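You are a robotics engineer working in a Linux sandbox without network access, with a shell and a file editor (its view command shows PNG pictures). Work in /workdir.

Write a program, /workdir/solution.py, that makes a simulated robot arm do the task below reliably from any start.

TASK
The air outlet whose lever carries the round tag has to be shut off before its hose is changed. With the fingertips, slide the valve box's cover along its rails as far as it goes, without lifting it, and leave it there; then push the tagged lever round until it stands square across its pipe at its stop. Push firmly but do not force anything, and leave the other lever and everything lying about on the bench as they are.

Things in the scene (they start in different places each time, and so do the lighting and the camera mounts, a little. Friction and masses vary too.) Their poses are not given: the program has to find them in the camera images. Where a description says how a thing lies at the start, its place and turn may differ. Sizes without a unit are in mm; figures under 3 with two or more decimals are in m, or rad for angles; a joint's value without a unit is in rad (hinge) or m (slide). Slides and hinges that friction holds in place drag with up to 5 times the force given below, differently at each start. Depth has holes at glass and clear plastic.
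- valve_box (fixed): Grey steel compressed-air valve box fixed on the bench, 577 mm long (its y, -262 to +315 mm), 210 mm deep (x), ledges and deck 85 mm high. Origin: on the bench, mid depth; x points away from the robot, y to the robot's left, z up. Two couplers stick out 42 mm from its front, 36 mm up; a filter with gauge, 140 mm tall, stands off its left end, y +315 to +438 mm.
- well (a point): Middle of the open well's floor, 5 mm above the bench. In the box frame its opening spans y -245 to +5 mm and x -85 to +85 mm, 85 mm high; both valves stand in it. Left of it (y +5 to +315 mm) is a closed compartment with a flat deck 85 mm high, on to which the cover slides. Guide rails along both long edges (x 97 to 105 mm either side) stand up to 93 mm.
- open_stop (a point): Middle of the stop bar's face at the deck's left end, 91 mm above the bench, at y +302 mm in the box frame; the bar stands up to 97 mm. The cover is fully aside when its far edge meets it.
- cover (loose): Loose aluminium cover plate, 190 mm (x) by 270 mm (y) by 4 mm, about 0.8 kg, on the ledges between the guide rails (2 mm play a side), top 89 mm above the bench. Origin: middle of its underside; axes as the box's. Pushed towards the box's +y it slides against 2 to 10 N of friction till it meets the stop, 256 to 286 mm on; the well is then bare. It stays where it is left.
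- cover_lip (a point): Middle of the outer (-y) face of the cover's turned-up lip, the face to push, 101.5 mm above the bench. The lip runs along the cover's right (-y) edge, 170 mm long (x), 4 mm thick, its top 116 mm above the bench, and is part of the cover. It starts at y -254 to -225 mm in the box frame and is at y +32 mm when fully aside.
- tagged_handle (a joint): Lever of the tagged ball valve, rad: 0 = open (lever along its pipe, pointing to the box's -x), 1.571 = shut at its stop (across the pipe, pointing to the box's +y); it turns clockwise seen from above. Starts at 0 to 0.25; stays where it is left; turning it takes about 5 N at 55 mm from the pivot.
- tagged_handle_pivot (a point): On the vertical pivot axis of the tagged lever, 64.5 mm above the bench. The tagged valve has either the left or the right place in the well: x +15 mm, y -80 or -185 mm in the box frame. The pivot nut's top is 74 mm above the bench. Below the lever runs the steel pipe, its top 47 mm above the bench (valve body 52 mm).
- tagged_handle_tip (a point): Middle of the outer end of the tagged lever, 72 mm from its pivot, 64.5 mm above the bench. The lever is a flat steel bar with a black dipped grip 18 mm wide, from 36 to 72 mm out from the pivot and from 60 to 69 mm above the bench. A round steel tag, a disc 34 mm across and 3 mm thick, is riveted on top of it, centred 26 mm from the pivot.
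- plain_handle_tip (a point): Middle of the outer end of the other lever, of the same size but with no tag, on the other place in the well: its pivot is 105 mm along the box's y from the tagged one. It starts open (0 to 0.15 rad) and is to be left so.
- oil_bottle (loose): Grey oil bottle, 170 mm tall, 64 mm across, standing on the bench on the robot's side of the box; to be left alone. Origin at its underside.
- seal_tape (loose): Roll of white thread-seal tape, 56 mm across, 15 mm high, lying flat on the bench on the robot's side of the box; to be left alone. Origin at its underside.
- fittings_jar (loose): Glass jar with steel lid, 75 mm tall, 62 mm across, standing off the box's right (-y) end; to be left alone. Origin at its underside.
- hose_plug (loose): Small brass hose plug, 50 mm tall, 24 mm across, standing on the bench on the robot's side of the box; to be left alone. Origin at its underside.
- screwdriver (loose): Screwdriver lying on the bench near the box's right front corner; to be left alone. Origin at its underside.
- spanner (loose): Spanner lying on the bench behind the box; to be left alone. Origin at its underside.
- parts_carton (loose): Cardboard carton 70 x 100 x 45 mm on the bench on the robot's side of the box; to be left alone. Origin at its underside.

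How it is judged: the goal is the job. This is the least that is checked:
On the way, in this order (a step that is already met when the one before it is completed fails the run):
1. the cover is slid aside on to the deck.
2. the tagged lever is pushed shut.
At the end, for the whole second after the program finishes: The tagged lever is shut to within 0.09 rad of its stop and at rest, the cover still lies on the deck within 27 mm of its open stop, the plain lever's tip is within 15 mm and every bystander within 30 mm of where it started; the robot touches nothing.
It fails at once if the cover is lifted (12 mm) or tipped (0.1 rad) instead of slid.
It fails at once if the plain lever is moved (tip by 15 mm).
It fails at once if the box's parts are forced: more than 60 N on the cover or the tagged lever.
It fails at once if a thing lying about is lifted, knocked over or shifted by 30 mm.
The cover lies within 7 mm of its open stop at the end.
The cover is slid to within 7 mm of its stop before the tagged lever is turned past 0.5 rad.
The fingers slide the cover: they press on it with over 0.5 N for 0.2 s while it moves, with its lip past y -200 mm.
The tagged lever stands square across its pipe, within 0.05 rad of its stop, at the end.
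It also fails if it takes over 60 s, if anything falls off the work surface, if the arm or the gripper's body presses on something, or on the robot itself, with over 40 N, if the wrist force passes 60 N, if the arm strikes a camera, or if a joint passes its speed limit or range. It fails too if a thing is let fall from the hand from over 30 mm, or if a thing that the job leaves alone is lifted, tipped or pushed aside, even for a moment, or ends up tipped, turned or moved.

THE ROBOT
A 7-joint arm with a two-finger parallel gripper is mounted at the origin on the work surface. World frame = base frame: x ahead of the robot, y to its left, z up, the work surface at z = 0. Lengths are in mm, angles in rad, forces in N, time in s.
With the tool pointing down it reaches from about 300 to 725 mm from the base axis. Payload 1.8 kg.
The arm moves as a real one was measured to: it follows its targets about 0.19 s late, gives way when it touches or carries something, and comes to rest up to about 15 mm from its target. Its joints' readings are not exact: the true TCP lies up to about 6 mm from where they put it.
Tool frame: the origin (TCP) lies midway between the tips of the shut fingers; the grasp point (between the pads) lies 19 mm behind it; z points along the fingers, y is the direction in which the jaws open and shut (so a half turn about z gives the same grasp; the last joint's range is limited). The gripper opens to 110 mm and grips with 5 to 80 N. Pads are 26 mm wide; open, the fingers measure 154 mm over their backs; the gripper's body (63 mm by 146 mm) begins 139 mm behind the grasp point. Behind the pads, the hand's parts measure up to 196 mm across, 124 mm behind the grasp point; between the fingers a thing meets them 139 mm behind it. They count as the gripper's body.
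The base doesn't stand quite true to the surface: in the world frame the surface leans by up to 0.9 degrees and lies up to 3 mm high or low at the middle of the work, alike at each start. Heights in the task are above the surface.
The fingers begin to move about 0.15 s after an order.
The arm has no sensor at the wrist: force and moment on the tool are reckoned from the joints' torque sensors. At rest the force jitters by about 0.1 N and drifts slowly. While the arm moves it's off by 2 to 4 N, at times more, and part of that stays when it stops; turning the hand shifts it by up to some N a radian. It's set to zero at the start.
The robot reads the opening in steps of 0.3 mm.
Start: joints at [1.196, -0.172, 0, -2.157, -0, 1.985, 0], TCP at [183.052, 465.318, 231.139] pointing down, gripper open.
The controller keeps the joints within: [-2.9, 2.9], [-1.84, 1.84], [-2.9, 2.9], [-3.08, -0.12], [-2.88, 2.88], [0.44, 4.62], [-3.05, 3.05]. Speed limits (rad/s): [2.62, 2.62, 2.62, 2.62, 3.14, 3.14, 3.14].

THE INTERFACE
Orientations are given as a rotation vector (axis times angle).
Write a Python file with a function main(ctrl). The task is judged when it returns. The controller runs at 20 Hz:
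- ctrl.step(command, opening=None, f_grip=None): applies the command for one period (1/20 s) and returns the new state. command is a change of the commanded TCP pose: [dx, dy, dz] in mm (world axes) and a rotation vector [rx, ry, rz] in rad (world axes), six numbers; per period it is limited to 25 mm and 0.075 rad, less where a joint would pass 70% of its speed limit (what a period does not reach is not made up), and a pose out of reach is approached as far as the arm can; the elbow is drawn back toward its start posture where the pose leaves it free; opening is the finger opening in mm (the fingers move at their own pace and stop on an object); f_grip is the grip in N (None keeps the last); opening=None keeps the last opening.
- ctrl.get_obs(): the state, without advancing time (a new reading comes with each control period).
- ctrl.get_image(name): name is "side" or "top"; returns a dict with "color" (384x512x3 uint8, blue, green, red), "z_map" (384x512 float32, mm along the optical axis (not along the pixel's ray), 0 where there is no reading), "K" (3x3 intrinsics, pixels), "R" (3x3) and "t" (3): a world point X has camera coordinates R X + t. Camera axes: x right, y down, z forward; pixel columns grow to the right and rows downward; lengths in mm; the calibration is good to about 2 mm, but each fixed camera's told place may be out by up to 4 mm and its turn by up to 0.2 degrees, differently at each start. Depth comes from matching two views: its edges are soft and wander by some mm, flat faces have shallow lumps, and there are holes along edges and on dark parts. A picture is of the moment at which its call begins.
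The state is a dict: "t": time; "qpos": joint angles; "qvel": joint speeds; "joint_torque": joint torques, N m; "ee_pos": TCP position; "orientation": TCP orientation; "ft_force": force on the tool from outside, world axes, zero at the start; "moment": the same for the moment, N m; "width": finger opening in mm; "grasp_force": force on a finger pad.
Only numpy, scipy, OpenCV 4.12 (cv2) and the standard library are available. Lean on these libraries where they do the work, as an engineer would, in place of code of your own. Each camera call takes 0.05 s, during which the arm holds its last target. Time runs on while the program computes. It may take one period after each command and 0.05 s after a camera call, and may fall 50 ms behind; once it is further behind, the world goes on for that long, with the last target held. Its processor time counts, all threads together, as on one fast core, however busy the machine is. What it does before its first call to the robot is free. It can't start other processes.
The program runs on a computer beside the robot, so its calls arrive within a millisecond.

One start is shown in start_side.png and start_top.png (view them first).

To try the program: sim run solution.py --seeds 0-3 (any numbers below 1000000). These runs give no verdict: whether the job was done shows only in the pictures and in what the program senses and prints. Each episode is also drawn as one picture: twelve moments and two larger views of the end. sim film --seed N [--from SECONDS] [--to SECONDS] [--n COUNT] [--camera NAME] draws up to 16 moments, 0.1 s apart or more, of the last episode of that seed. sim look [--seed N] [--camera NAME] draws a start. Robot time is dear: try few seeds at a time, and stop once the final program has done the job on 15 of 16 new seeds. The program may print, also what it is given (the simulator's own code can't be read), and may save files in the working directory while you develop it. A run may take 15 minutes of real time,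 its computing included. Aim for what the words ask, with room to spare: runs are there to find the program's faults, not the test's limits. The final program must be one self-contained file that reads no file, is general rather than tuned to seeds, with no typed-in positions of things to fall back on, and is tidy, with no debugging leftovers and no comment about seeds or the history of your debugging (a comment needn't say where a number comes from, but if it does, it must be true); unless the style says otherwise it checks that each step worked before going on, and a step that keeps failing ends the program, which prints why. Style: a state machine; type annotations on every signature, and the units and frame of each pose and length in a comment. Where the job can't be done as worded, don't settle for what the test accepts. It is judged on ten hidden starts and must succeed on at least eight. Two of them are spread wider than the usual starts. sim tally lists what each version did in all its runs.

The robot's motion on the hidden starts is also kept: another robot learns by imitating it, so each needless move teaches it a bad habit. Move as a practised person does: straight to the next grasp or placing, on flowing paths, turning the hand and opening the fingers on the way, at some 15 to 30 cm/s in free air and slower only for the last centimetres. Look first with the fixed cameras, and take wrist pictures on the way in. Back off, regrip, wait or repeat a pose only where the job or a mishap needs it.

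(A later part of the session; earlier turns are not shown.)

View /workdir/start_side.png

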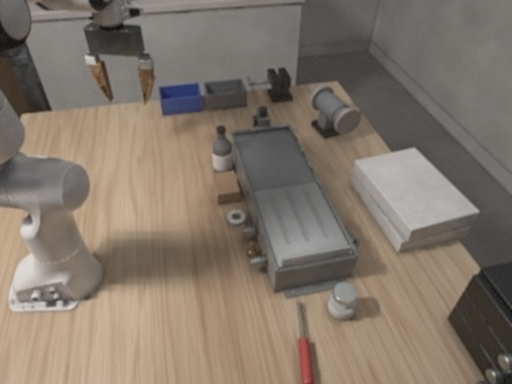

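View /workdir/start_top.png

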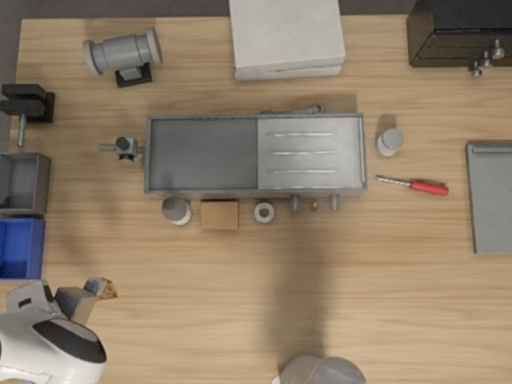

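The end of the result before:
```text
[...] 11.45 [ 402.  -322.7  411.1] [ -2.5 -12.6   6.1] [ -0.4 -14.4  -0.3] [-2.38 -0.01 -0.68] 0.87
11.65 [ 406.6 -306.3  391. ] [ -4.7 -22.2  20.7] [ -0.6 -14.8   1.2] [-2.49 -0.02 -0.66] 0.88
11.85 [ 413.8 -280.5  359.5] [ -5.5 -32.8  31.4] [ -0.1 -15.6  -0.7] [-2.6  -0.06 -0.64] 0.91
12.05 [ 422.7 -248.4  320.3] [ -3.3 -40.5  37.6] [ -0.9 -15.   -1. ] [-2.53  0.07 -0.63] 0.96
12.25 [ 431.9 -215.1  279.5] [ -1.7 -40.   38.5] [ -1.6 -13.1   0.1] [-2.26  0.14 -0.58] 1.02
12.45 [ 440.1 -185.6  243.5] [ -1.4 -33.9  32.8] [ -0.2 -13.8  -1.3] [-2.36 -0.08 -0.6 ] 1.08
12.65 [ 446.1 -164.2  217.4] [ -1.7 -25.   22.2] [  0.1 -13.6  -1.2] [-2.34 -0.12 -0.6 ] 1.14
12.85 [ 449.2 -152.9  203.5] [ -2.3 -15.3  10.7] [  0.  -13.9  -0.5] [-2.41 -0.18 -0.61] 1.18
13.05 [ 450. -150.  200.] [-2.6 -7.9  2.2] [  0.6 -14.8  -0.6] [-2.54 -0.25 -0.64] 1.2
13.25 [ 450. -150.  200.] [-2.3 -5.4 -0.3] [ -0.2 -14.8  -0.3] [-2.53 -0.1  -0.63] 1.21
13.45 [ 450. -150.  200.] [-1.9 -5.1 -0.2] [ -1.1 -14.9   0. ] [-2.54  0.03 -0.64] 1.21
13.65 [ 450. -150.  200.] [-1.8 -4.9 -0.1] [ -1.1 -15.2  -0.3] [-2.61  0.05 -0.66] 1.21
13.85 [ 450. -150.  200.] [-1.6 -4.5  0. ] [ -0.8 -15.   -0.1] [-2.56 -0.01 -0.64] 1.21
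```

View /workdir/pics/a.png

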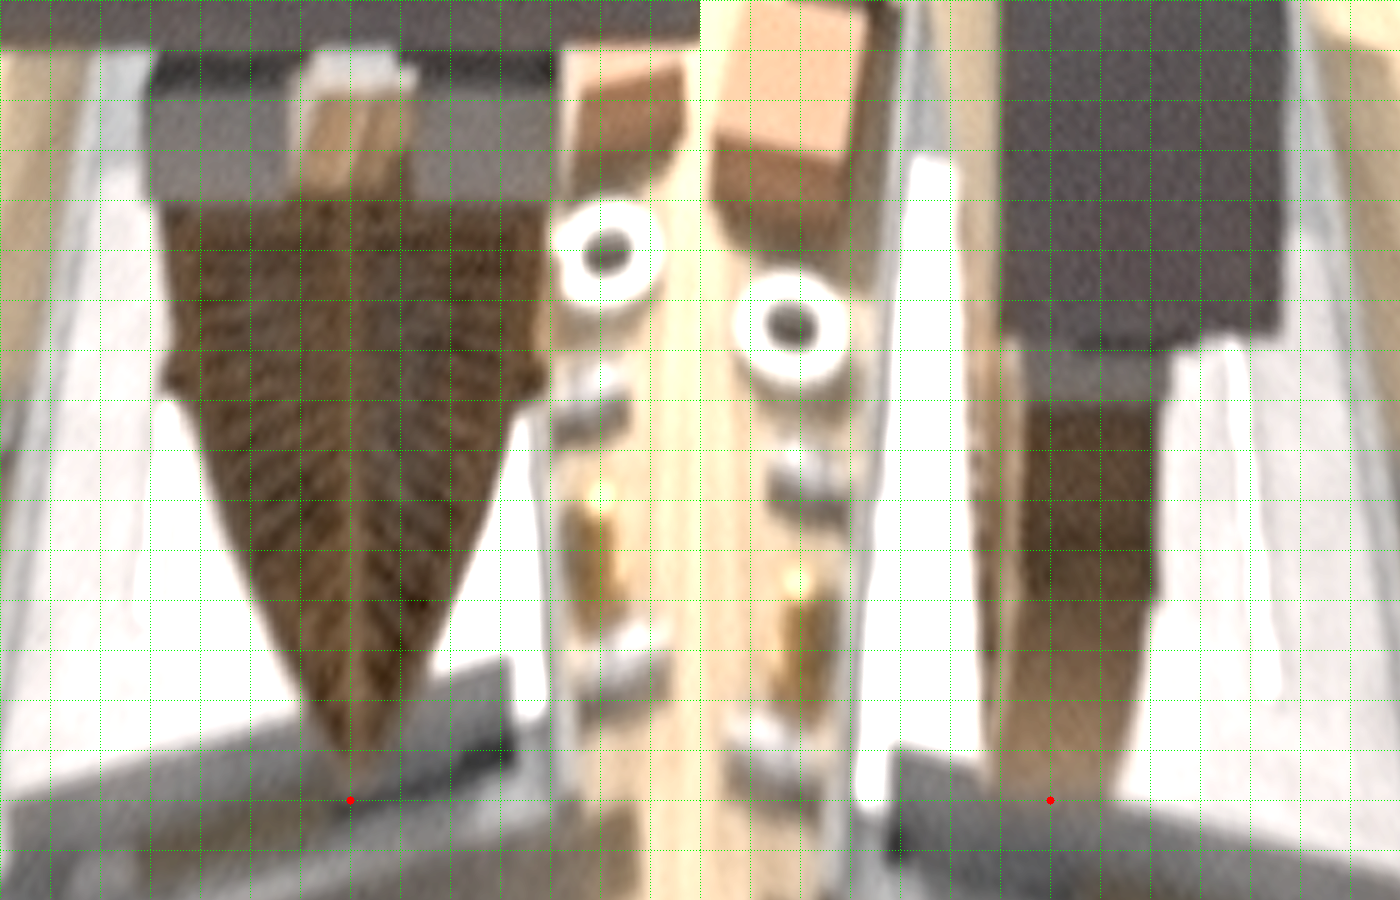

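```bash
cd /workdir; cat > dev/per.py <<'E'
import numpy as np, cv2, pickle, glob, time
from scipy.spatial.transform import Rotation
def cloud(im):
    z=im['z_map'].astype(float);K=im['K'];v,u=np.indices(z.shape)
    z=np.where(z>0,z,np.nan)
    P=np.stack([(u-K[0,2])/K[0,0]*z,(v-K[1,2])/K[1,1]*z,z],-1)
    return (P-im['t'])@im['R']
def bench(W):
    p=W[::4,::4].reshape(-1,3);p=p[(abs(p[:,2])<25)&(p[:,0]>200)&(p[:,0]<800)&(abs(p[:,1])<450)]
    A=np.c_[p[:,:2],np.ones(len(p))];keep=np.ones(len(p),bool)
    for tol in (8,4,3,3):
        c=np.linalg.lstsq(A[keep],p[keep,2],rcond=None)[0];keep=abs(A@c-p[:,2])<tol
    return c
if __name__=='__main__':
  rows=[]
  for f in sorted(glob.glob('data/s*.pkl')):
    d=pickle.load(open(f,'rb'))
    for n in ('top','side'):
        W=cloud(d[n]);c=bench(W);print(f,n,(c[:2]*1000).round(1),round(c@[500,-50,1],1))
    W=cloud(d['top']);c=bench(W);h=W[...,2]-W[...,:2]@c[:2]-c[2]
    m=((h>65)&(h<125)).astype('u1');m=cv2.morphologyEx(m,cv2.MORPH_CLOSE,np.ones((3,3)));m=cv2.morphologyEx(m,cv2.MORPH_OPEN,cv2.getStructuringElement(cv2.MORPH_ELLIPSE,(31,31)))
    n,lab=cv2.connectedComponents(m)
    for k in range(1,n):
        p=W[(lab==k)&np.isfinite(h)][:,:2].astype('f4');r=cv2.minAreaRect(p);print(np.round(r[0]),np.round(r[1]),round(r[2],1))
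        if max(r[1])>500: best=r
    r=best;yaw=np.radians(r[2]+(0 if r[1][1]>r[1][0] else -90));R=Rotation.from_euler('z',yaw).as_matrix()[:2,:2];o=np.array(r[0])-R@[0,26.5]
    im=np.full((420,1500,3),255,'u1')
    for nme,col in (('top',(255,0,0)),('side',(0,0,255))):
        W=cloud(d[nme]);c=bench(W);h=(W[...,2]-W[...,:2]@c[:2]-c[2]).ravel();b=(W[...,:2].reshape(-1,2)-o)@R
        s=(abs(b[:,0])<60)&(b[:,1]<-180)&(b[:,1]>-300)
        for y,z in zip(b[s,1],h[s]): cv2.circle(im,(int((y+300)*3),int(400-z*3)),1,col)
        s=(abs(b[:,0]-50)<20)&(b[:,1]>260)&(b[:,1]<340)
        for y,z in zip(b[s,1],h[s]): cv2.circle(im,(int((y-260)*3+400),int(400-z*3)),1,col)
        s=(abs(b[:,0])<135)&(b[:,1]>-50)&(b[:,1]<30)
        for y,z in zip(b[s,0],h[s]): cv2.circle(im,(int(y*3+1080),int(400-z*3)),1,col)
    for x in (38*3,400+55*3,1080-315,1080+315): im[:,x]=(0,160,0)
    for z in (0,85,93,116): im[400-z*3]=(0,160,0)
    rows.append(im)
  cv2.imwrite('pics/a.png',np.vstack(rows))
E
python3 dev/per.py
```

View /workdir/pics/a.png

```text
data/s0.pkl top [-15.2   4.9] 2.7
data/s0.pkl side [-14.7   2.2] -0.2
[950.  53.] [234. 307.] 6.1
[739. 773.] [86. 72.] 9.5
[484. 241.] [220. 587.] 11.4
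data/s1.pkl top [-10.8   2.3] 3.2
data/s1.pkl side [-10.3   3.3] 6.1
[959.  47.] [236. 304.] 4.6
[760. 764.] [112.  82.] 16.7
[560. 124.] [591. 221.] 79.3
data/s2.pkl top [-12.8  -0.4] 9.8
data/s2.pkl side [-13.1  -1.2] -0.9
[942.  47.] [212. 302.] 5.2
[742. 753.] [97. 80.] 42.4
[521. 115.] [221. 578.] 2.3
data/s3.pkl top [-12.6   4.7] 2.5
data/s3.pkl side [-16.    5.6] 2.5
[957.  48.] [232. 303.] 4.8
[553. 180.] [564. 220.] 77.5
```

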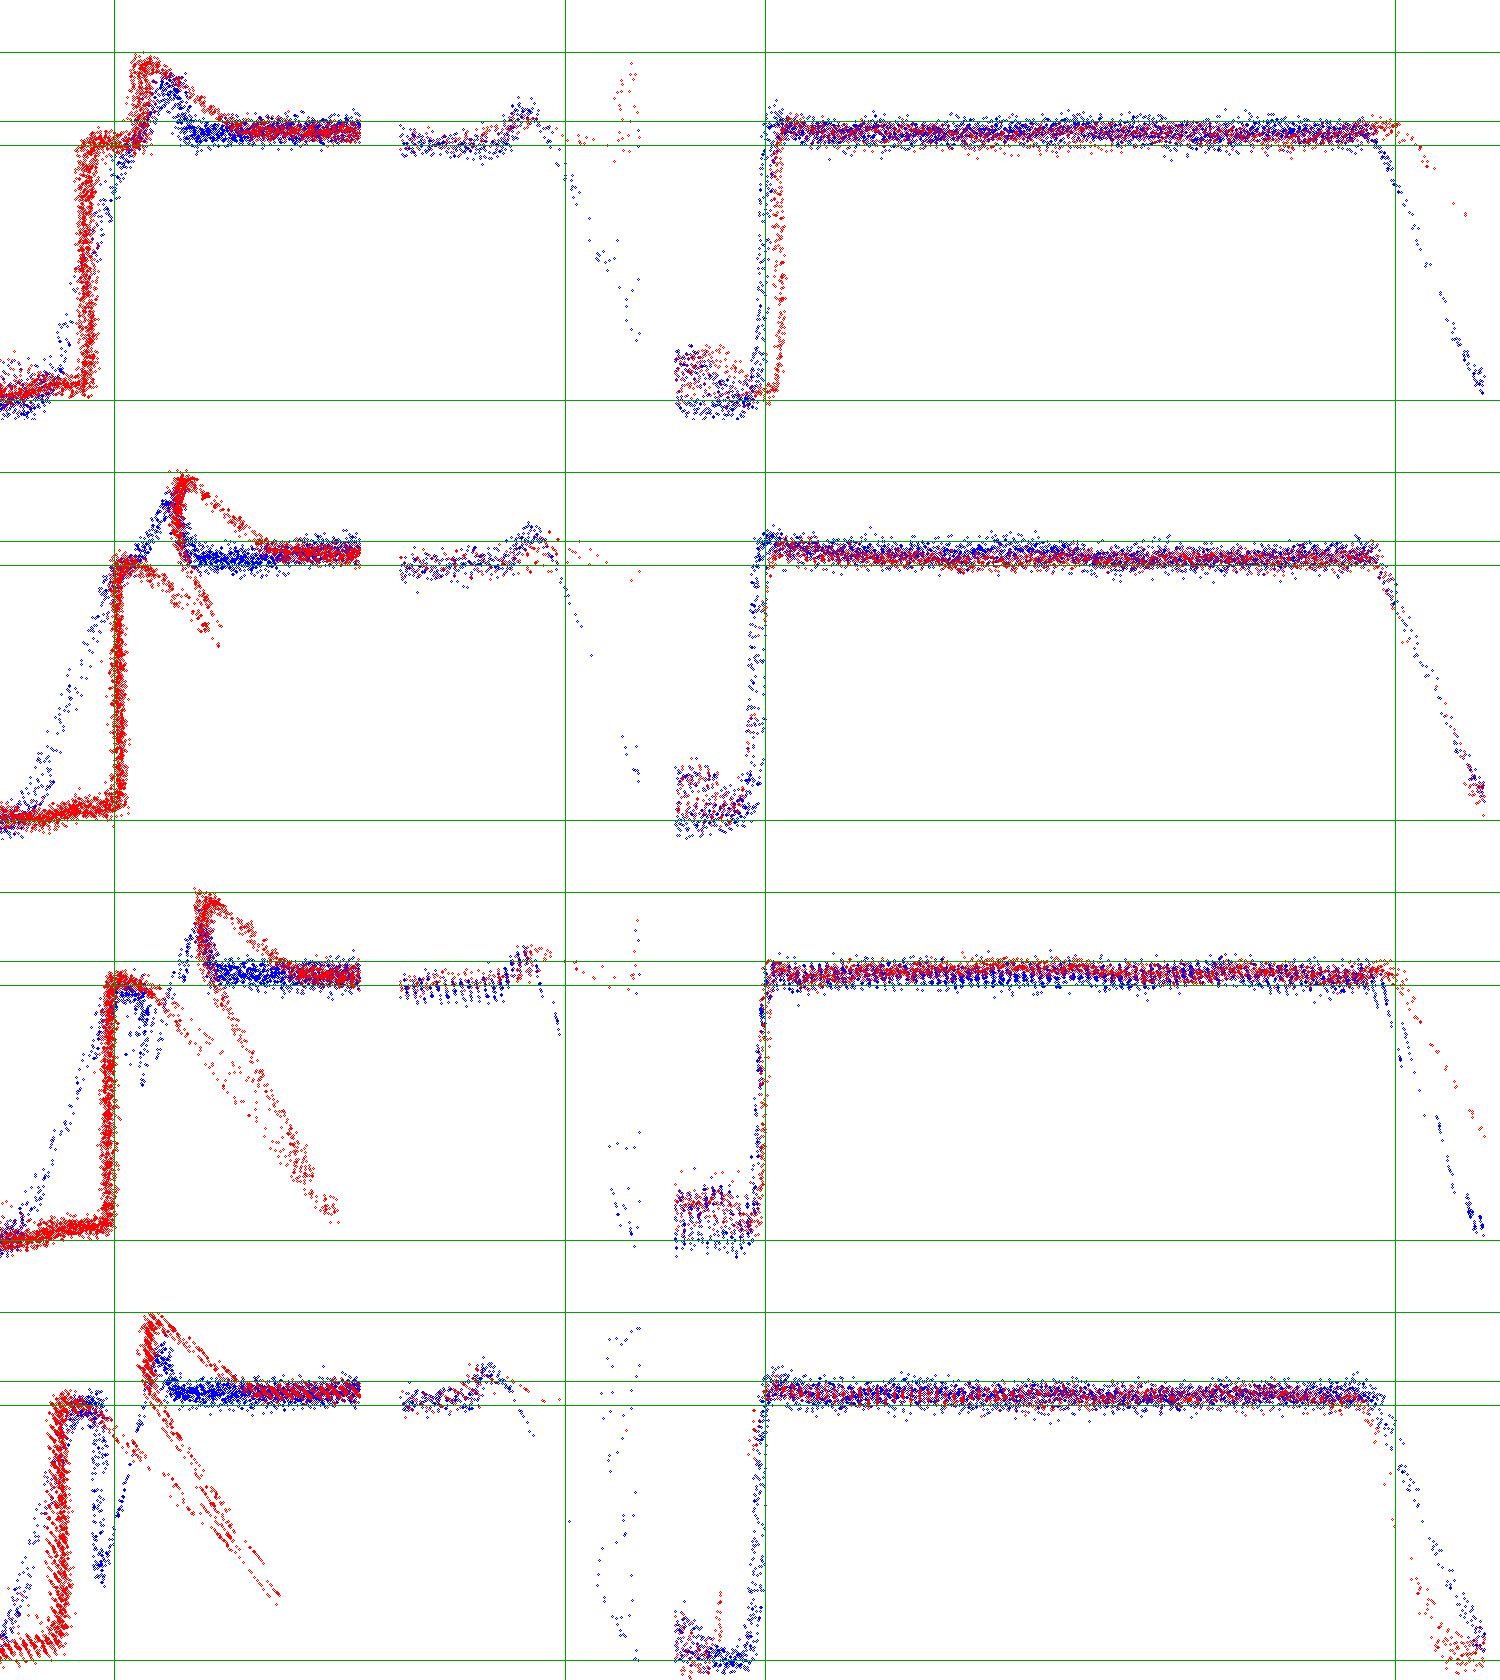

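```bash
cd /workdir; cat > dev/core.py <<'E'
from __future__ import annotations
from collections import deque
from dataclasses import dataclass
from typing import Any, Iterator
import cv2
import numpy as np
from scipy.interpolate import BSpline
from scipy.optimize import least_squares
from scipy.spatial.transform import Rotation
Array = np.ndarray
BOX_HALF = np.array([105.0, 288.5]); BOX_MID = np.array([0.0, 26.5])
DT=0.05
@dataclass
class Frame:
    origin: Array
    turn: Rotation
    def to_world(self, p): return self.turn.apply(p) + self.origin
    def from_world(self, p): return self.turn.apply(p - self.origin, inverse=True)
def point_map(image):
    depth = np.where(image["z_map"] > 0, image["z_map"], np.nan)
    row, col = np.indices(depth.shape)
    k = image["K"]
    rays = np.stack([(col - k[0, 2]) / k[0, 0], (row - k[1, 2]) / k[1, 1], np.ones(depth.shape)], -1)
    return (rays * depth[..., None] - image["t"]) @ image["R"]
def fit_bench(points):
    p = points[::4, ::4].reshape(-1, 3)
    p = p[(np.abs(p[:, 2]) < 25) & (p[:, 0] > 200) & (p[:, 0] < 800) & (np.abs(p[:, 1]) < 450)]
    design = np.c_[p[:, :2], np.ones(len(p))]
    keep = np.ones(len(p), bool)
    for tolerance in (8, 4, 3, 3):
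        plane = np.linalg.lstsq(design[keep], p[keep, 2], rcond=None)[0]
        keep = np.abs(design @ plane - p[:, 2]) < tolerance
    return Frame(np.array([0, 0, plane[2]]), Rotation.from_rotvec([plane[1], -plane[0], 0]))
def rough(points,bench):
    p=bench.from_world(points.reshape(-1,3)).reshape(points.shape)
    h=p[...,2]
    m=((h>70)&(h<125)).astype(np.uint8)
    m=cv2.morphologyEx(m,cv2.MORPH_CLOSE,np.ones((5,5)))
    m=cv2.morphologyEx(m,cv2.MORPH_OPEN,cv2.getStructuringElement(cv2.MORPH_ELLIPSE,(41,41)))
    n,lab=cv2.connectedComponents(m)
    for k in range(1,n):
        c,size,a=cv2.minAreaRect(p[(lab==k)&(h>78)][:,:2].astype(np.float32))
        if np.all(np.abs(np.sort(size)-2*BOX_HALF)<45):
            yaw=np.radians(a if size[1]>size[0] else a-90)
            yaw=(yaw+np.pi/2)%np.pi-np.pi/2
            return np.array([*c,yaw])
def refine(points,bench,pose):
    p=bench.from_world(points.reshape(-1,3))
    p=p[(p[:,2]>62)&(p[:,2]<79),:2]
    def outside(q,xy):
        c,s=np.cos(q[2]),np.sin(q[2])
        return (np.abs((xy-q[:2])@np.array([[c,-s],[s,c]]))-BOX_HALF).max(1)
    for gate in (20,8):
        near=p[np.abs(outside(pose,p))<gate]
        pose=least_squares(outside,pose,args=(near,),loss='soft_l1',f_scale=1.5,x_scale=[1,1,.005]).x
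    turn=bench.turn*Rotation.from_rotvec([0,0,pose[2]])
    return Frame(bench.to_world([*pose[:2],0])-turn.apply([*BOX_MID,0]),turn),len(near),np.median(np.abs(outside(pose,near)))
def survey(top,side):
    P={'top':point_map(top),'side':point_map(side)};B={k:fit_bench(v) for k,v in P.items()}
    r=rough(P['top'],B['top'])
    F={k:refine(P[k],B[k],r) for k in P}
    print([(k,f[0].origin.round(1),f[0].turn.as_rotvec().round(4),f[1],round(f[2],1)) for k,f in F.items()])
    F={k:f[0] for k,f in F.items()}
    box=Frame((F['top'].origin+F['side'].origin)/2,Rotation.concatenate([F['top'].turn,F['side'].turn]).mean())
    b=F['side'].from_world(P['side'].reshape(-1,3))
    s=(abs(b[:,0])<65)&(b[:,1]>-275)&(b[:,1]<60)&(b[:,2]>97)&(b[:,2]<112)
    lip=np.percentile(b[s,1],25);print('lip',lip,s.sum())
    return box,F,lip
def ortho(im,F,z,xs=(-110,110),ys=(-270,60),res=.5):
    y,x=np.meshgrid(np.arange(ys[1],ys[0],-res),np.arange(xs[1],xs[0],-res))
    W=F.to_world(np.stack([x,y,np.full(x.shape,z)],-1).reshape(-1,3));c=(W@im['R'].T+im['t'])@im['K'].T
    u=(c[:,0]/c[:,2]).reshape(x.shape).astype('f4');v=(c[:,1]/c[:,2]).reshape(x.shape).astype('f4')
    col=cv2.remap(im['color'],u,v,cv2.INTER_CUBIC)
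    P=point_map(im);h=F.from_world(P.reshape(-1,3))[:,2].reshape(P.shape[:2]).astype('f4')
    return col,cv2.remap(h,u,v,cv2.INTER_NEAREST)
def plan(ctrl_pts,v0,vmax,v1,acc=600.):
    pts=np.array(ctrl_pts,float);k=min(3,len(pts)-1)
    knots=np.r_[np.zeros(k),np.linspace(0,1,len(pts)-k+1),np.ones(k)]
    c=BSpline(knots,pts,k);u=np.linspace(0,1,400);p=c(u)
    s=np.r_[0,np.cumsum(np.linalg.norm(np.diff(p,axis=0),axis=1))]
    d1=c(u,1);d2=c(u,2) if k>1 else 0*d1
    kap=np.linalg.norm(np.cross(d1,d2),axis=1)/np.linalg.norm(d1,axis=1)**3
    v=np.minimum(vmax,np.sqrt(acc/(kap+1e-9)));v[0]=v0;v[-1]=v1
    v=np.sqrt((v[None]**2+2*acc*np.abs(s[:,None]-s[None])).min(1))
    t=np.r_[0,np.cumsum(2*np.diff(s)/(v[1:]+v[:-1]))]
    n=int(np.ceil(t[-1]/DT))
    return c(np.interp(np.linspace(0,t[-1],n+1)[1:],t,u))
E
cat > dev/t1.py <<'E'
import sys;sys.path.insert(0,'dev')
from core import *
import pickle,glob,time
out=[]
for f in sorted(glob.glob('data/s*.pkl')):
    d=pickle.load(open(f,'rb'));t=time.time();box,F,lip=survey(d['top'],d['side']);print(time.time()-t)
    r=[]
    for k in F:
        c,h=ortho(d[k],F[k],88,(-130,130),(-290,340),1);cv2.rectangle(c,(25,25),(602,235),(0,0,255),1);cv2.line(c,(int(340-lip),100),(int(340-lip),160),(0,255,0));r.append(c)
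    out.append(np.hstack(r))
cv2.imwrite('pics/a.png',np.vstack(out))
E
python3 dev/t1.py
(cat dev/core.py; cat <<'E'
import pickle,glob
def main(ctrl):
    top,side=ctrl.get_image('top'),ctrl.get_image('side')
    box,F,lip=survey(top,side)
    o=ctrl.get_obs();print('t',o['t']);cmd=o['ee_pos'].copy();Rc=Rotation.from_rotvec(o['orientation'])
    R1=box.turn*Rotation.from_rotvec([np.pi,0,0])
    log=[];hist=deque([box.from_world(cmd)]*5,5);trim=np.zeros(3)
    def step(ref,R,gain):
        nonlocal cmd,Rc,o,trim
        w=box.to_world(ref+trim)
        o=ctrl.step(np.r_[w-cmd,(R*Rc.inv()).as_rotvec()],opening=0,f_grip=40);cmd=w;Rc=R
        hist.append(ref.copy());p=box.from_world(o['ee_pos']);err=hist[1]-p
        trim=np.clip(trim+np.array(gain)*err,-15,15)
        f=box.turn.inv().apply(o['ft_force'])
        log.append(np.r_[o['t'],ref,p,err,trim,f]);return p,f
    s=box.from_world(cmd);y=lip-35
    path=plan([s,[0,0,s[2]] ,[0,y,190],[0,y-10,102],[0,y+15,102]],0,300,50)
    R0=Rc;rv=(R1*R0.inv()).as_rotvec()
    for i,q in enumerate(path):
        a=min(1,(i+1)/len(path)/.75);a=a*a*(3-2*a)
        p,f=step(q,Rotation.from_rotvec(rv*a)*R0,[0,0,0] if i<len(path)-10 else [.1,0,.1])
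    ref=path[-1].copy();v=50
    while True:
        v=min(v+20,150 if p[1]>lip else 50,np.sqrt(25**2+2*300*max(0,5-ref[1])))
        ref[1]+=v*DT
        p,f=step(ref,R1,[.1,0,.1])
        if p[1]<-20: f0=np.mean([l[14] for l in log[-10:]])
        elif f[1]<f0-12 or ref[1]>70: break
    ims={k:ctrl.get_image(k) for k in ('side','top')};o1=o
    for i in range(6): step(ref,R1,[0,0,0])
    for q in plan([ref,[0,-20,102]],0,100,0): step(q,R1,[0,0,0])
    for i in range(8): step(q,R1,[0,0,0])
    ims2={k:ctrl.get_image(k) for k in ('side','top')}
    n=len(glob.glob('/workdir/data/c*.pkl'))
    pickle.dump(dict(top=top,side=side,ims=ims,o1=o1,ims2=ims2,o2=o,log=np.array(log)),open(f'/workdir/data/c{n}.pkl','wb'))
E
) > dev/run1.py
```

View /workdir/pics/a.png

```text
[('top', array([487.7, 216. ,   4.2]), array([0.0064, 0.0147, 0.1965]), 517, np.float64(1.6)), ('side', array([4.944e+02, 2.081e+02, 4.000e-01]), array([0.0036, 0.0144, 0.1975]), 595, np.float64(1.3))]
lip -245.05389274115782 295
0.23241686820983887
[('top', array([551.8,  98.3,   3. ]), array([ 0.0013,  0.011 , -0.1856]), 456, np.float64(1.8)), ('side', array([553.9,  99.4,   6.1]), array([ 0.0023,  0.0105, -0.1834]), 498, np.float64(0.9))]
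lip -241.880216609351 337
0.11348223686218262
[('top', array([520.9,  93.1,   9.5]), array([-0.0002,  0.0128,  0.0356]), 545, np.float64(2.7)), ('side', array([523.3,  86.3,  -1.4]), array([-0.0009,  0.0131,  0.04  ]), 598, np.float64(0.9))]
lip -231.06343308330835 314
0.11893558502197266
[('top', array([543.7, 148.5,   2.9]), array([ 0.0033,  0.0131, -0.2162]), 515, np.float64(1.7)), ('side', array([536.7, 137.8,   2.9]), array([ 0.0038,  0.0166, -0.2113]), 504, np.float64(1.3))]
lip -232.60636241852194 349
0.15025019645690918
```

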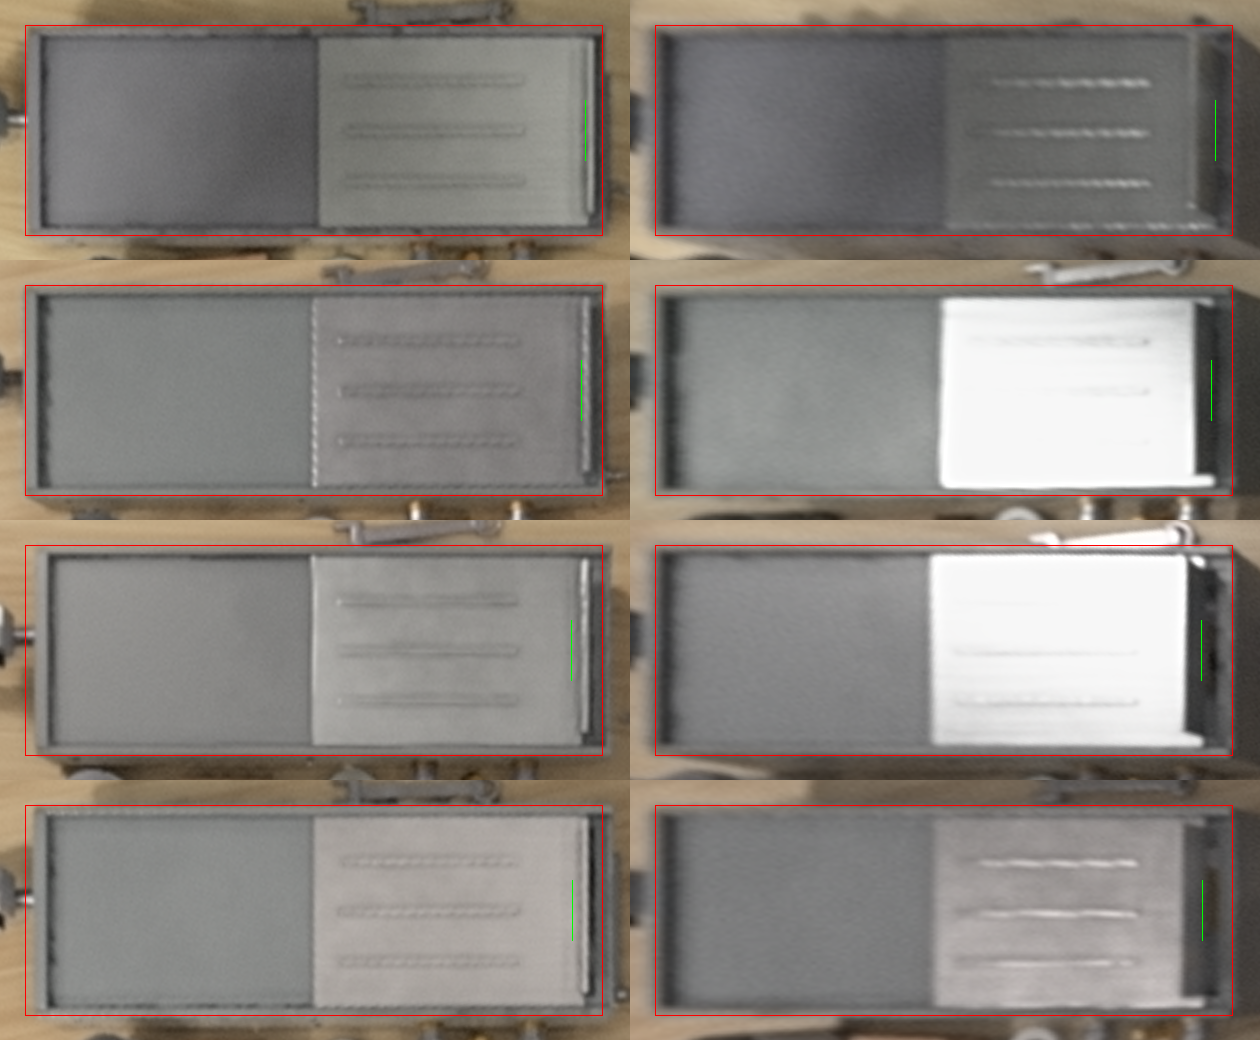

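```bash
cd /workdir; python3 - <<'E'
s=open('dev/core.py').read()
a=s.index('def refine');b=s.index('    F={k:f[0] for')
s=s[:a]+'''def outside(q,xy):
    c,s=np.cos(q[2]),np.sin(q[2])
    return (np.abs((xy-q[:2])@np.array([[c,-s],[s,c]]))-BOX_HALF).max(1)
def outline(im,points,bench,pose):
    p=bench.from_world(points.reshape(-1,3))
    m=((p[:,2]>65)&(outside(pose,p[:,:2])<25)).reshape(points.shape[:2]).astype(np.uint8)
    m=cv2.morphologyEx(m,cv2.MORPH_CLOSE,np.ones((7,7)))
    px=max(cv2.findContours(m,cv2.RETR_EXTERNAL,cv2.CHAIN_APPROX_NONE)[0],key=cv2.contourArea)[:,0]
    eye=bench.from_world(-im['t']@im['R']);d=bench.turn.apply(np.c_[px,np.ones(len(px))]@np.linalg.inv(im['K']).T@im['R'],inverse=True)
    return (eye+d*((88-eye[2])/d[:,2:]))[:,:2]
def walls(points,bench):
    p=bench.from_world(points.reshape(-1,3))
    return p[(p[:,2]>62)&(p[:,2]<79),:2]
def refine(p,pose):
    for gate in (20,8):
        near=p[np.abs(outside(pose,p))<gate]
        q=least_squares(lambda q:outside(q,near)-q[3],[*pose[:3],0],loss='soft_l1',f_scale=1.5,x_scale=[1,1,.005,1]).x if len(pose)==4 else least_squares(outside,pose,args=(near,),loss='soft_l1',f_scale=1.5,x_scale=[1,1,.005]).x
        pose=q
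    print(pose,len(near))
    return pose[:3]
def frame(bench,pose):
    turn=bench.turn*Rotation.from_rotvec([0,0,pose[2]])
    return Frame(bench.to_world([*pose[:2],0])-turn.apply([*BOX_MID,0]),turn),
def survey(top,side):
    P={'top':point_map(top),'side':point_map(side)};B={k:fit_bench(v) for k,v in P.items()}
    r=rough(P['top'],B['top'])
    r=refine(outline(top,P['top'],B['top'],r),np.r_[r,0]);r2=refine(walls(P['side'],B['side']),r)
    F={'top':frame(B['top'],r),'side':frame(B['side'],r2)}
    print([(k,f[0].origin.round(1),f[0].turn.as_rotvec().round(4)) for k,f in F.items()])
'''+s[b:]
r=open('dev/run1.py').read()
open('dev/core.py','w').write(s);open('dev/run1.py','w').write(s+r[r.index('import pickle,glob'):])
E
python3 dev/t1.py; sim run dev/run1.py --seeds 0-1
python3 -c "
import pickle,numpy as np
np.set_printoptions(linewidth=200,suppress=True,precision=1)
for l in pickle.load(open('data/c0.pkl','rb'))['log'][::2]: print(l[:1],l[1:4],l[4:7],l[7:10],l[10:13],l[13:])"
```

View /workdir/pics/a.png

```text
[ 4.79854783e+02  2.40631230e+02  1.96617560e-01 -1.17507404e+00] 577
[4.89223751e+02 2.34037915e+02 1.97536636e-01] 595
[('top', array([485. , 214.7,   4.2]), array([0.0064, 0.0147, 0.1966])), ('side', array([4.944e+02, 2.081e+02, 4.000e-01]), array([0.0036, 0.0144, 0.1975]))]
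lip -245.05389274170983 295
0.2361762523651123
[ 5.53976237e+02  1.24875134e+02 -1.83807322e-01 -1.29260733e-01] 566
[ 5.58723726e+02  1.25470326e+02 -1.83318543e-01] 497
[('top', array([549.1,  98.8,   3. ]), array([ 0.0013,  0.011 , -0.1838])), ('side', array([553.9,  99.4,   6.1]), array([ 0.0023,  0.0105, -0.1833]))]
lip -241.8732092861258 337
0.14654016494750977
[ 5.17483006e+02  1.11471137e+02  3.76117057e-02 -1.30341089e+00] 588
[5.22263178e+02 1.12788237e+02 3.99909381e-02] 598
[('top', array([518.4,  85. ,   9.5]), array([-0.0002,  0.0128,  0.0376])), ('side', array([523.3,  86.3,  -1.4]), array([-0.0009,  0.0131,  0.04  ]))]
lip -231.06343308327203 314
0.1548781394958496
[ 5.44544554e+02  1.66053835e+02 -2.17339814e-01 -7.63171918e-01] 573
[ 5.42348636e+02  1.63676636e+02 -2.11340488e-01] 504
[('top', array([538.8, 140.2,   2.9]), array([ 0.0033,  0.0131, -0.2173])), ('side', array([536.7, 137.8,   2.9]), array([ 0.0038,  0.0166, -0.2113]))]
lip -232.60643404276527 349
0.16663908958435059
seed 0: ran (11.5 s)
  peaks (forces smoothed over 0.04 s; joint_speed as a share of its limit): {'wrist_N': 16.39, 'joint_speed': 0.16}
  printed:
    [ 5.44495723e+02  1.65794364e+02 -2.17127165e-01 -6.96350852e-01] 573
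    [ 5.42307678e+02  1.63653279e+02 -2.11164384e-01] 495
    [('top', array([538.7, 139.9,   3. ]), array([ 0.0031,  0.0132, -0.2171])), ('side', array([536.7, 137.8,   3.1]), array([ 0.0039,  0.0169, -0.2112]))]
    lip -232.59160327849668 352
    t 0.1
seed 1: ran (10.95 s)
  peaks (forces smoothed over 0.04 s; joint_speed as a share of its limit): {'wrist_N': 15.33, 'joint_speed': 0.18}
  printed:
    [ 4.79884125e+02  2.40560304e+02  1.96581370e-01 -1.15926505e+00] 576
    [4.89224216e+02 2.33864413e+02 1.97564800e-01] 602
    [('top', array([485. , 214.6,   4.1]), array([0.0063, 0.0145, 0.1966])), ('side', array([494.4, 207.9,   0.5]), array([0.0037, 0.014 , 0.1976]))]
    lip -244.83246907819674 308
    t 0.1
seed 0 drawn, picture: /workdir/pics/film_7_0.png
seed 1 drawn, picture: /workdir/pics/film_7_1.png
2 run
[0.1] [-252.   309.2  224.3] [-253.4  310.9  224.3] [-0. -0. -0.] [0. 0. 0.] [ 0. -0.  0.]
[0.2] [-249.1  305.6  224.3] [-253.1  310.7  224.3] [-0.2  0.1 -0. ] [0. 0. 0.] [-0.6  0.3 -0.1]
[0.3] [-241.8  296.5  224.3] [-251.6  309.7  224.3] [ 0.9 -2.1 -0. ] [0. 0. 0.] [0.3 1.4 0.1]
[0.5] [-230.8  282.7  224.3] [-247.   306.7  224.4] [ 1.1 -5.  -0.1] [0. 0. 0.] [-0.6  2.7  0.7]
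[0.6] [-216.2  264.2  224.2] [-238.4  299.5  224. ] [ 1.7 -9.3  0.2] [0. 0. 0.] [-0.9  1.  -0. ]
[0.7] [-198.7  241.4  224. ] [-225.8  286.7  223.4] [  1.9 -12.6   0.8] [0. 0. 0.] [0.3 2.8 0. ]
[0.8] [-181.   217.6  223.7] [-209.3  267.8  222.9] [  1.6 -14.7   1.2] [0. 0. 0.] [-1.4  2.4 -1.5]
[0.8] [-163.6  193.5  223.4] [-190.3  244.4  222.8] [  0.5 -14.9   1. ] [0. 0. 0.] [-0.2  0.3  1. ]
[0.9] [-146.6  169.1  222.9] [-171.3  218.7  223. ] [ -1.  -13.2   0.6] [0. 0. 0.] [-0.9  2.6  0. ]
[1.1] [-130.   144.5  222.3] [-153.4  192.7  223.1] [ -1.6 -11.3   0. ] [0. 0. 0.] [-0.6 -0.9  0.1]
[1.1] [-113.9  119.5  221.5] [-137.  167.  223.] [ -1.3 -10.1  -0.4] [0. 0. 0.] [-0.7  0.7 -1. ]
[1.2] [-98.4  94.2 220.6] [-121.4  141.5  222.6] [-0.5 -9.5 -0.7] [0. 0. 0.] [-1.   0.5  0.4]
[1.4] [-83.5  68.5 219.5] [-106.8  115.8  222.2] [ 0.7 -8.9 -1.1] [0. 0. 0.] [-1.8 -0.2 -0.1]
[1.4] [-69.4  42.4 218.1] [-93.8  89.4 222. ] [ 2.9 -8.  -1.9] [0. 0. 0.] [-1.5  0.5 -0.4]
[1.6] [-56.   15.9 216.5] [-82.3  62.6 221.4] [ 5.9 -7.1 -2.6] [0. 0. 0.] [-1.   1.3  0.1]
[1.6] [-43.6 -11.  214.5] [-71.4  36.1 219.9] [ 8.8 -6.9 -2.6] [0. 0. 0.] [-2.8  0.4  0.2]
[1.8] [-32.4 -38.4 212.1] [-60.6   9.7 217.8] [10.9 -7.2 -2.3] [0. 0. 0.] [-3.6  0.1 -0.4]
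[1.9] [-22.4 -66.2 209.1] [-49.6 -17.  215.6] [11.8 -7.6 -2.3] [0. 0. 0.] [-3.3  0.9 -0.5]
[1.9] [-14.  -94.5 205.5] [-39.  -44.2 213.2] [11.8 -8.  -2.5] [0. 0. 0.] [-2.7  1.1  0.4]
[2.] [  -7.4 -123.1  200.9] [-29.3 -72.  210.2] [11.4 -8.3 -2.8] [0. 0. 0.] [-3.   0.7 -0.7]
[2.1] [  -2.9 -151.9  195.2] [ -21.1 -100.6  206.6] [10.7 -8.2 -3.2] [0. 0. 0.] [-4.   1.9 -0.8]
[2.2] [  -0.6 -180.5  187.8] [ -14.8 -130.2  201.9] [ 9.9 -7.3 -3.7] [0. 0. 0.] [-2.   2.8  0.4]
[2.4] [  -0.  -208.6  178.1] [ -10.5 -160.3  196. ] [ 9.  -6.  -4.3] [0. 0. 0.] [-2.3  1.5 -0.6]
[2.5] [   0.  -235.3  165.2] [  -8.3 -189.2  188.4] [ 8.2 -5.5 -5.1] [0. 0. 0.] [-3.4  1.6 -0.2]
[2.5] [   0.  -257.5  149.6] [  -7.6 -216.6  178.7] [ 7.6 -5.6 -6.5] [0. 0. 0.] [-3.5  1.2  0.7]
[2.6] [   0.  -271.7  133.8] [  -7.6 -241.9  166.5] [ 7.6 -5.5 -9. ] [ 1.5  0.  -1.7] [-4.1  0.3  0.9]
[2.8] [   0.  -278.   119.8] [  -7.3 -262.7  152.4] [  7.3  -2.9 -10.7] [ 3.   0.  -3.7] [-3.8  0.1 -0.7]
[2.9] [   0.  -277.5  109.6] [  -6.1 -277.   136.8] [  6.1   1.2 -10.4] [ 4.3  0.  -5.9] [-4.6 -0.4  0.5]
[3.] [   0.  -272.1  103.6] [  -4.  -283.7  121.4] [ 4.   5.2 -7.2] [ 5.2  0.  -7.5] [-5.9  0.   0.3]
[3.] [   0.  -264.8  102. ] [  -1.5 -282.6  108.1] [ 1.5  7.2 -2. ] [ 5.6  0.  -8.2] [-3.1  0.2  0.1]
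[3.1] [   0.  -259.8  102. ] [   0.9 -275.9   98.7] [-0.9  7.8  3.6] [ 5.6  0.  -7.7] [-3.1  2.  -1.1]
[3.2] [   0.  -254.8  102. ] [   2.6 -267.7   94.3] [-2.6  5.4  7.7] [ 5.1  0.  -6.4] [-2.6  1.  -1.5]
[3.4] [   0.  -249.8  102. ] [   4.4 -262.5   93.9] [-4.4  5.1  8.1] [ 4.3  0.  -4.7] [-5.4 -0.8 -0.1]
[3.5] [   0.  -244.8  102. ] [   5.6 -259.    93.9] [-5.6  6.7  8.1] [ 3.3  0.  -3.1] [-5.4  0.3  1. ]
[3.5] [   0.  -239.8  102. ] [   6.6 -255.5   94.6] [-6.6  8.1  7.4] [ 2.   0.  -1.6] [-2.7  0.2 -0.8]
[3.6] [   0.  -234.8  102. ] [   7.5 -250.9   95.8] [-7.5  8.5  6.2] [ 0.5  0.  -0.3] [-3.7 -0.5 -0.9]
[3.8] [   0.  -229.8  102. ] [   7.9 -245.1   97.3] [-7.9  7.7  4.7] [-1.1  0.   0.7] [-3.1  0.  -1.9]
[3.9] [   0.  -223.8  102. ] [   7.7 -238.8   98.8] [-7.7  6.5  3.2] [-2.6  0.   1.4] [-3.8  0.7 -1.4]
[4.] [   0.  -213.8  102. ] [   6.8 -232.7  100.2] [-6.8  5.4  1.8] [-4.   0.   1.9] [-3.6 -0.2  0.6]
[4.] [   0.  -199.8  102. ] [   5.3 -225.8  101.2] [-5.3  6.5  0.8] [-5.2  0.   2.1] [-4.5 -0.5 -0.3]
[4.2] [   0.  -184.8  102. ] [   3.7 -216.   101.8] [-3.7  8.7  0.2] [-6.   0.   2.1] [-3.9 -1.1 -0.3]
[4.2] [   0.  -169.8  102. ] [   2.5 -202.7  102.5] [-2.5 10.3 -0.5] [-6.5  0.   2.1] [-4.1 -1.4 -0. ]
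[4.3] [   0.  -154.8  102. ] [   1.7 -187.3  103.2] [-1.7 10.  -1.2] [-6.9  0.   1.9] [-5.3  0.5 -0.8]
[4.5] [   0.  -139.8  102. ] [   0.8 -171.4  103.8] [-0.8  9.1 -1.8] [-7.1  0.   1.5] [-3.9 -2.3 -0.5]
[4.5] [   0.  -124.8  102. ] [   0.1 -155.6  104.1] [-0.1  8.3 -2.1] [-7.2  0.   1.1] [-2.9 -0.  -0. ]
[4.7] [   0.  -109.8  102. ] [  -0.3 -140.1  104.1] [ 0.3  7.8 -2.1] [-7.1  0.   0.7] [-4.  -1.5  1.1]
[4.8] [  0.  -94.8 102. ] [  -0.5 -125.   104.1] [ 0.5  7.7 -2.1] [-7.   0.   0.3] [-2.8 -0.4  1.5]
[4.8] [  0.  -79.8 102. ] [  -0.4 -110.1  104.1] [ 0.4  7.8 -2.1] [-6.9  0.  -0.1] [-2.5 -2.2  2.7]
[5.] [  0.  -64.8 102. ] [ -0.4 -95.2 104. ] [ 0.4  7.9 -2. ] [-6.9  0.  -0.5] [-2.8 -2.4  0.6]
[5.] [  0.  -49.8 102. ] [ -0.7 -80.3 104. ] [ 0.7  8.  -2. ] [-6.8  0.  -1. ] [-3.2 -0.5  1.6]
[5.2] [  0.  -34.8 102. ] [ -1.6 -65.3 103.9] [ 1.6  8.  -1.9] [-6.5  0.  -1.3] [-2.3 -0.1  2.5]
[5.2] [  0.  -20.3 102. ] [ -2.9 -50.3 103.8] [ 2.9  8.  -1.8] [-6.   0.  -1.7] [-2.9  0.5  1.3]
[5.3] [  0.   -8.5 102. ] [ -4.5 -35.5 103.8] [ 4.5  8.2 -1.8] [-5.1  0.  -2.1] [-3.3 -1.4  1.5]
[5.5] [  0.   0. 102.] [ -6.3 -21.7 103.8] [ 6.3  7.7 -1.8] [-4.   0.  -2.4] [-4.3 -1.5  1.6]
[5.5] [  0.    5.2 102. ] [ -8.1 -10.3 103.8] [ 8.1  6.4 -1.8] [-2.4  0.  -2.8] [-2.9  0.1  0.4]
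[5.7] [  0.    7.7 102. ] [ -8.9  -2.2 103.9] [ 8.9  5.3 -1.9] [-0.7  0.  -3.1] [-5.1  0.4 -0. ]
[5.8] [  0.   10.2 102. ] [ -8.5   2.1 103.7] [ 8.5  4.3 -1.7] [ 1.1  0.  -3.5] [-5.2 -0.4  2.4]
[5.8] [  0.   12.7 102. ] [ -7.1   3.9 103.7] [ 7.1  5.  -1.7] [ 2.6  0.  -3.8] [-5.7 -1.3  1.9]
[6.] [  0.   15.2 102. ] [ -5.5   5.  103.3] [ 5.5  6.4 -1.3] [ 3.7  0.  -4.1] [-6.2 -0.4  1.9]
[6.] [  0.   17.7 102. ] [ -3.8   6.4 103. ] [ 3.8  7.5 -1. ] [ 4.6  0.  -4.3] [-5.8 -1.1  2.3]
[6.2] [  0.   20.2 102. ] [ -2.4   8.2 102.4] [ 2.4  8.2 -0.4] [ 5.1  0.  -4.4] [-6.2 -0.8  1.6]
[6.2] [  0.   22.7 102. ] [ -1.3  10.5 101.9] [1.3 8.4 0.1] [ 5.4  0.  -4.4] [-6.6 -0.3  1.8]
[6.3] [  0.   25.2 102. ] [ -0.5  13.1 101.5] [0.5 8.3 0.5] [ 5.6  0.  -4.4] [-7.3 -0.4  1. ]
[6.5] [  0.   27.7 102. ] [  0.   15.9 101.3] [-0.   8.   0.7] [ 5.6  0.  -4.2] [-6.4 -0.   1.5]
[6.5] [  0.   30.2 102. ] [  0.4  16.2 101.1] [-0.4 10.2  0.9] [ 5.5  0.  -4. ] [-6.  -2.4  1.8]
[6.7] [  0.   32.7 102. ] [  0.4  16.3 101.1] [-0.4 12.6  0.9] [ 5.5  0.  -3.9] [-6.  -3.1  2.3]
[6.8] [  0.   35.2 102. ] [  0.5  16.4 101.1] [-0.5 15.   0.9] [ 5.4  0.  -3.7] [-6.4 -4.1  2.3]
[6.8] [  0.   37.7 102. ] [  0.5  16.6 101.2] [-0.5 17.3  0.8] [ 5.3  0.  -3.5] [-6.2 -4.2  2.3]
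[7.] [  0.   40.2 102. ] [  0.5  17.2 101.2] [-0.5 19.2  0.8] [ 5.2  0.  -3.4] [-5.9 -5.6  2.8]
[7.] [  0.   42.7 102. ] [  0.6  17.3 101.2] [-0.6 21.6  0.8] [ 5.1  0.  -3.2] [-5.9 -6.8  3.1]
[7.2] [  0.   45.2 102. ] [  0.6  17.4 101.2] [-0.6 24.   0.8] [ 5.  0. -3.] [-6.3 -7.7  3.3]
[7.2] [  0.   47.7 102. ] [  0.6  17.4 101.3] [-0.6 26.5  0.7] [ 4.8  0.  -2.9] [-6.6 -8.6  3. ]
[7.3] [  0.   50.2 102. ] [  0.6  17.5 101.3] [-0.6 28.9  0.7] [ 4.7  0.  -2.8] [-6.6 -9.6  3.2]
[7.5] [  0.   52.7 102. ] [  0.5  17.5 101.4] [-0.5 31.4  0.6] [ 4.6  0.  -2.6] [ -6.9 -10.3   3.2]
[7.5] [  0.   55.2 102. ] [  0.5  17.6 101.4] [-0.5 33.8  0.6] [ 4.5  0.  -2.5] [ -7.1 -11.1   3.4]
[7.7] [  0.   57.7 102. ] [  0.5  17.6 101.5] [-0.5 36.3  0.5] [ 4.4  0.  -2.4] [ -6.6 -12.2   3.4]
[7.8] [  0.   60.2 102. ] [  0.5  17.7 101.5] [-0.5 38.7  0.5] [ 4.3  0.  -2.3] [ -6.3 -13.1   3.9]
[8.] [  0.   60.2 102. ] [  0.5  17.7 101.5] [-0.5 41.2  0.5] [ 4.3  0.  -2.3] [ -6.2 -14.1   4. ]
[8.1] [  0.   60.2 102. ] [  0.5  17.7 101.5] [-0.5 42.4  0.5] [ 4.3  0.  -2.3] [ -6.1 -14.1   4.2]
[8.2] [  0.   60.2 102. ] [  0.5  17.7 101.6] [-0.5 42.4  0.4] [ 4.3  0.  -2.3] [ -6.1 -14.1   4.3]
[8.2] [  0.   57.3 102. ] [  0.5  17.7 101.6] [-0.5 42.5  0.4] [ 4.3  0.  -2.3] [ -6.1 -14.1   4.2]
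[8.3] [  0.   49.1 102. ] [  0.6  17.5 101.6] [-0.6 41.9  0.4] [ 4.3  0.  -2.3] [ -6.5 -12.5   4.2]
[8.4] [  0.   39.4 102. ] [  0.6  17.1 101.6] [-0.6 36.7  0.4] [ 4.3  0.  -2.3] [-7.2 -8.6  3.9]
[8.6] [  0.   29.8 102. ] [  0.7  16.7 101.6] [-0.7 27.6  0.4] [ 4.3  0.  -2.3] [-6.5 -4.2  4.4]
[8.7] [  0.   20.1 102. ] [  0.8  16.2 101.6] [-0.8 18.4  0.4] [ 4.3  0.  -2.3] [-5.3 -1.1  3. ]
[8.8] [  0.   10.4 102. ] [  1.   15.4 101.5] [-1.   9.5  0.5] [ 4.3  0.  -2.3] [-4.4  1.7  0.9]
[8.8] [  0.    0.7 102. ] [  1.8  12.  101.6] [-1.8  3.3  0.4] [ 4.3  0.  -2.3] [-4.7  2.2  1.5]
[8.9] [  0.  -9. 102.] [  3.4   5.  101.6] [-3.4  0.6  0.4] [ 4.3  0.  -2.3] [-4.9  2.2 -0.2]
[9.1] [  0.  -17.2 102. ] [  5.2  -4.4 101.6] [-5.2  0.3  0.4] [ 4.3  0.  -2.3] [-3.2  1.6  0.2]
[9.2] [  0. -20. 102.] [  6.5 -14.6 101.2] [-6.5  0.9  0.8] [ 4.3  0.  -2.3] [-3.8 -0.7  1.4]
[9.2] [  0. -20. 102.] [  7.1 -22.7 100.6] [-7.1  3.4  1.4] [ 4.3  0.  -2.3] [-3.7  0.8  0.5]
[9.3] [  0. -20. 102.] [  7.1 -26.3 100.2] [-7.1  6.3  1.8] [ 4.3  0.  -2.3] [-4.2  2.2  0.4]
[9.4] [  0. -20. 102.] [  6.9 -26.4 100. ] [-6.9  6.4  2. ] [ 4.3  0.  -2.3] [-4.3  2.3  0.3]
[9.6] [  0. -20. 102.] [  6.9 -26.4 100. ] [-6.9  6.4  2. ] [ 4.3  0.  -2.3] [-4.1  2.4  0.3]
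```

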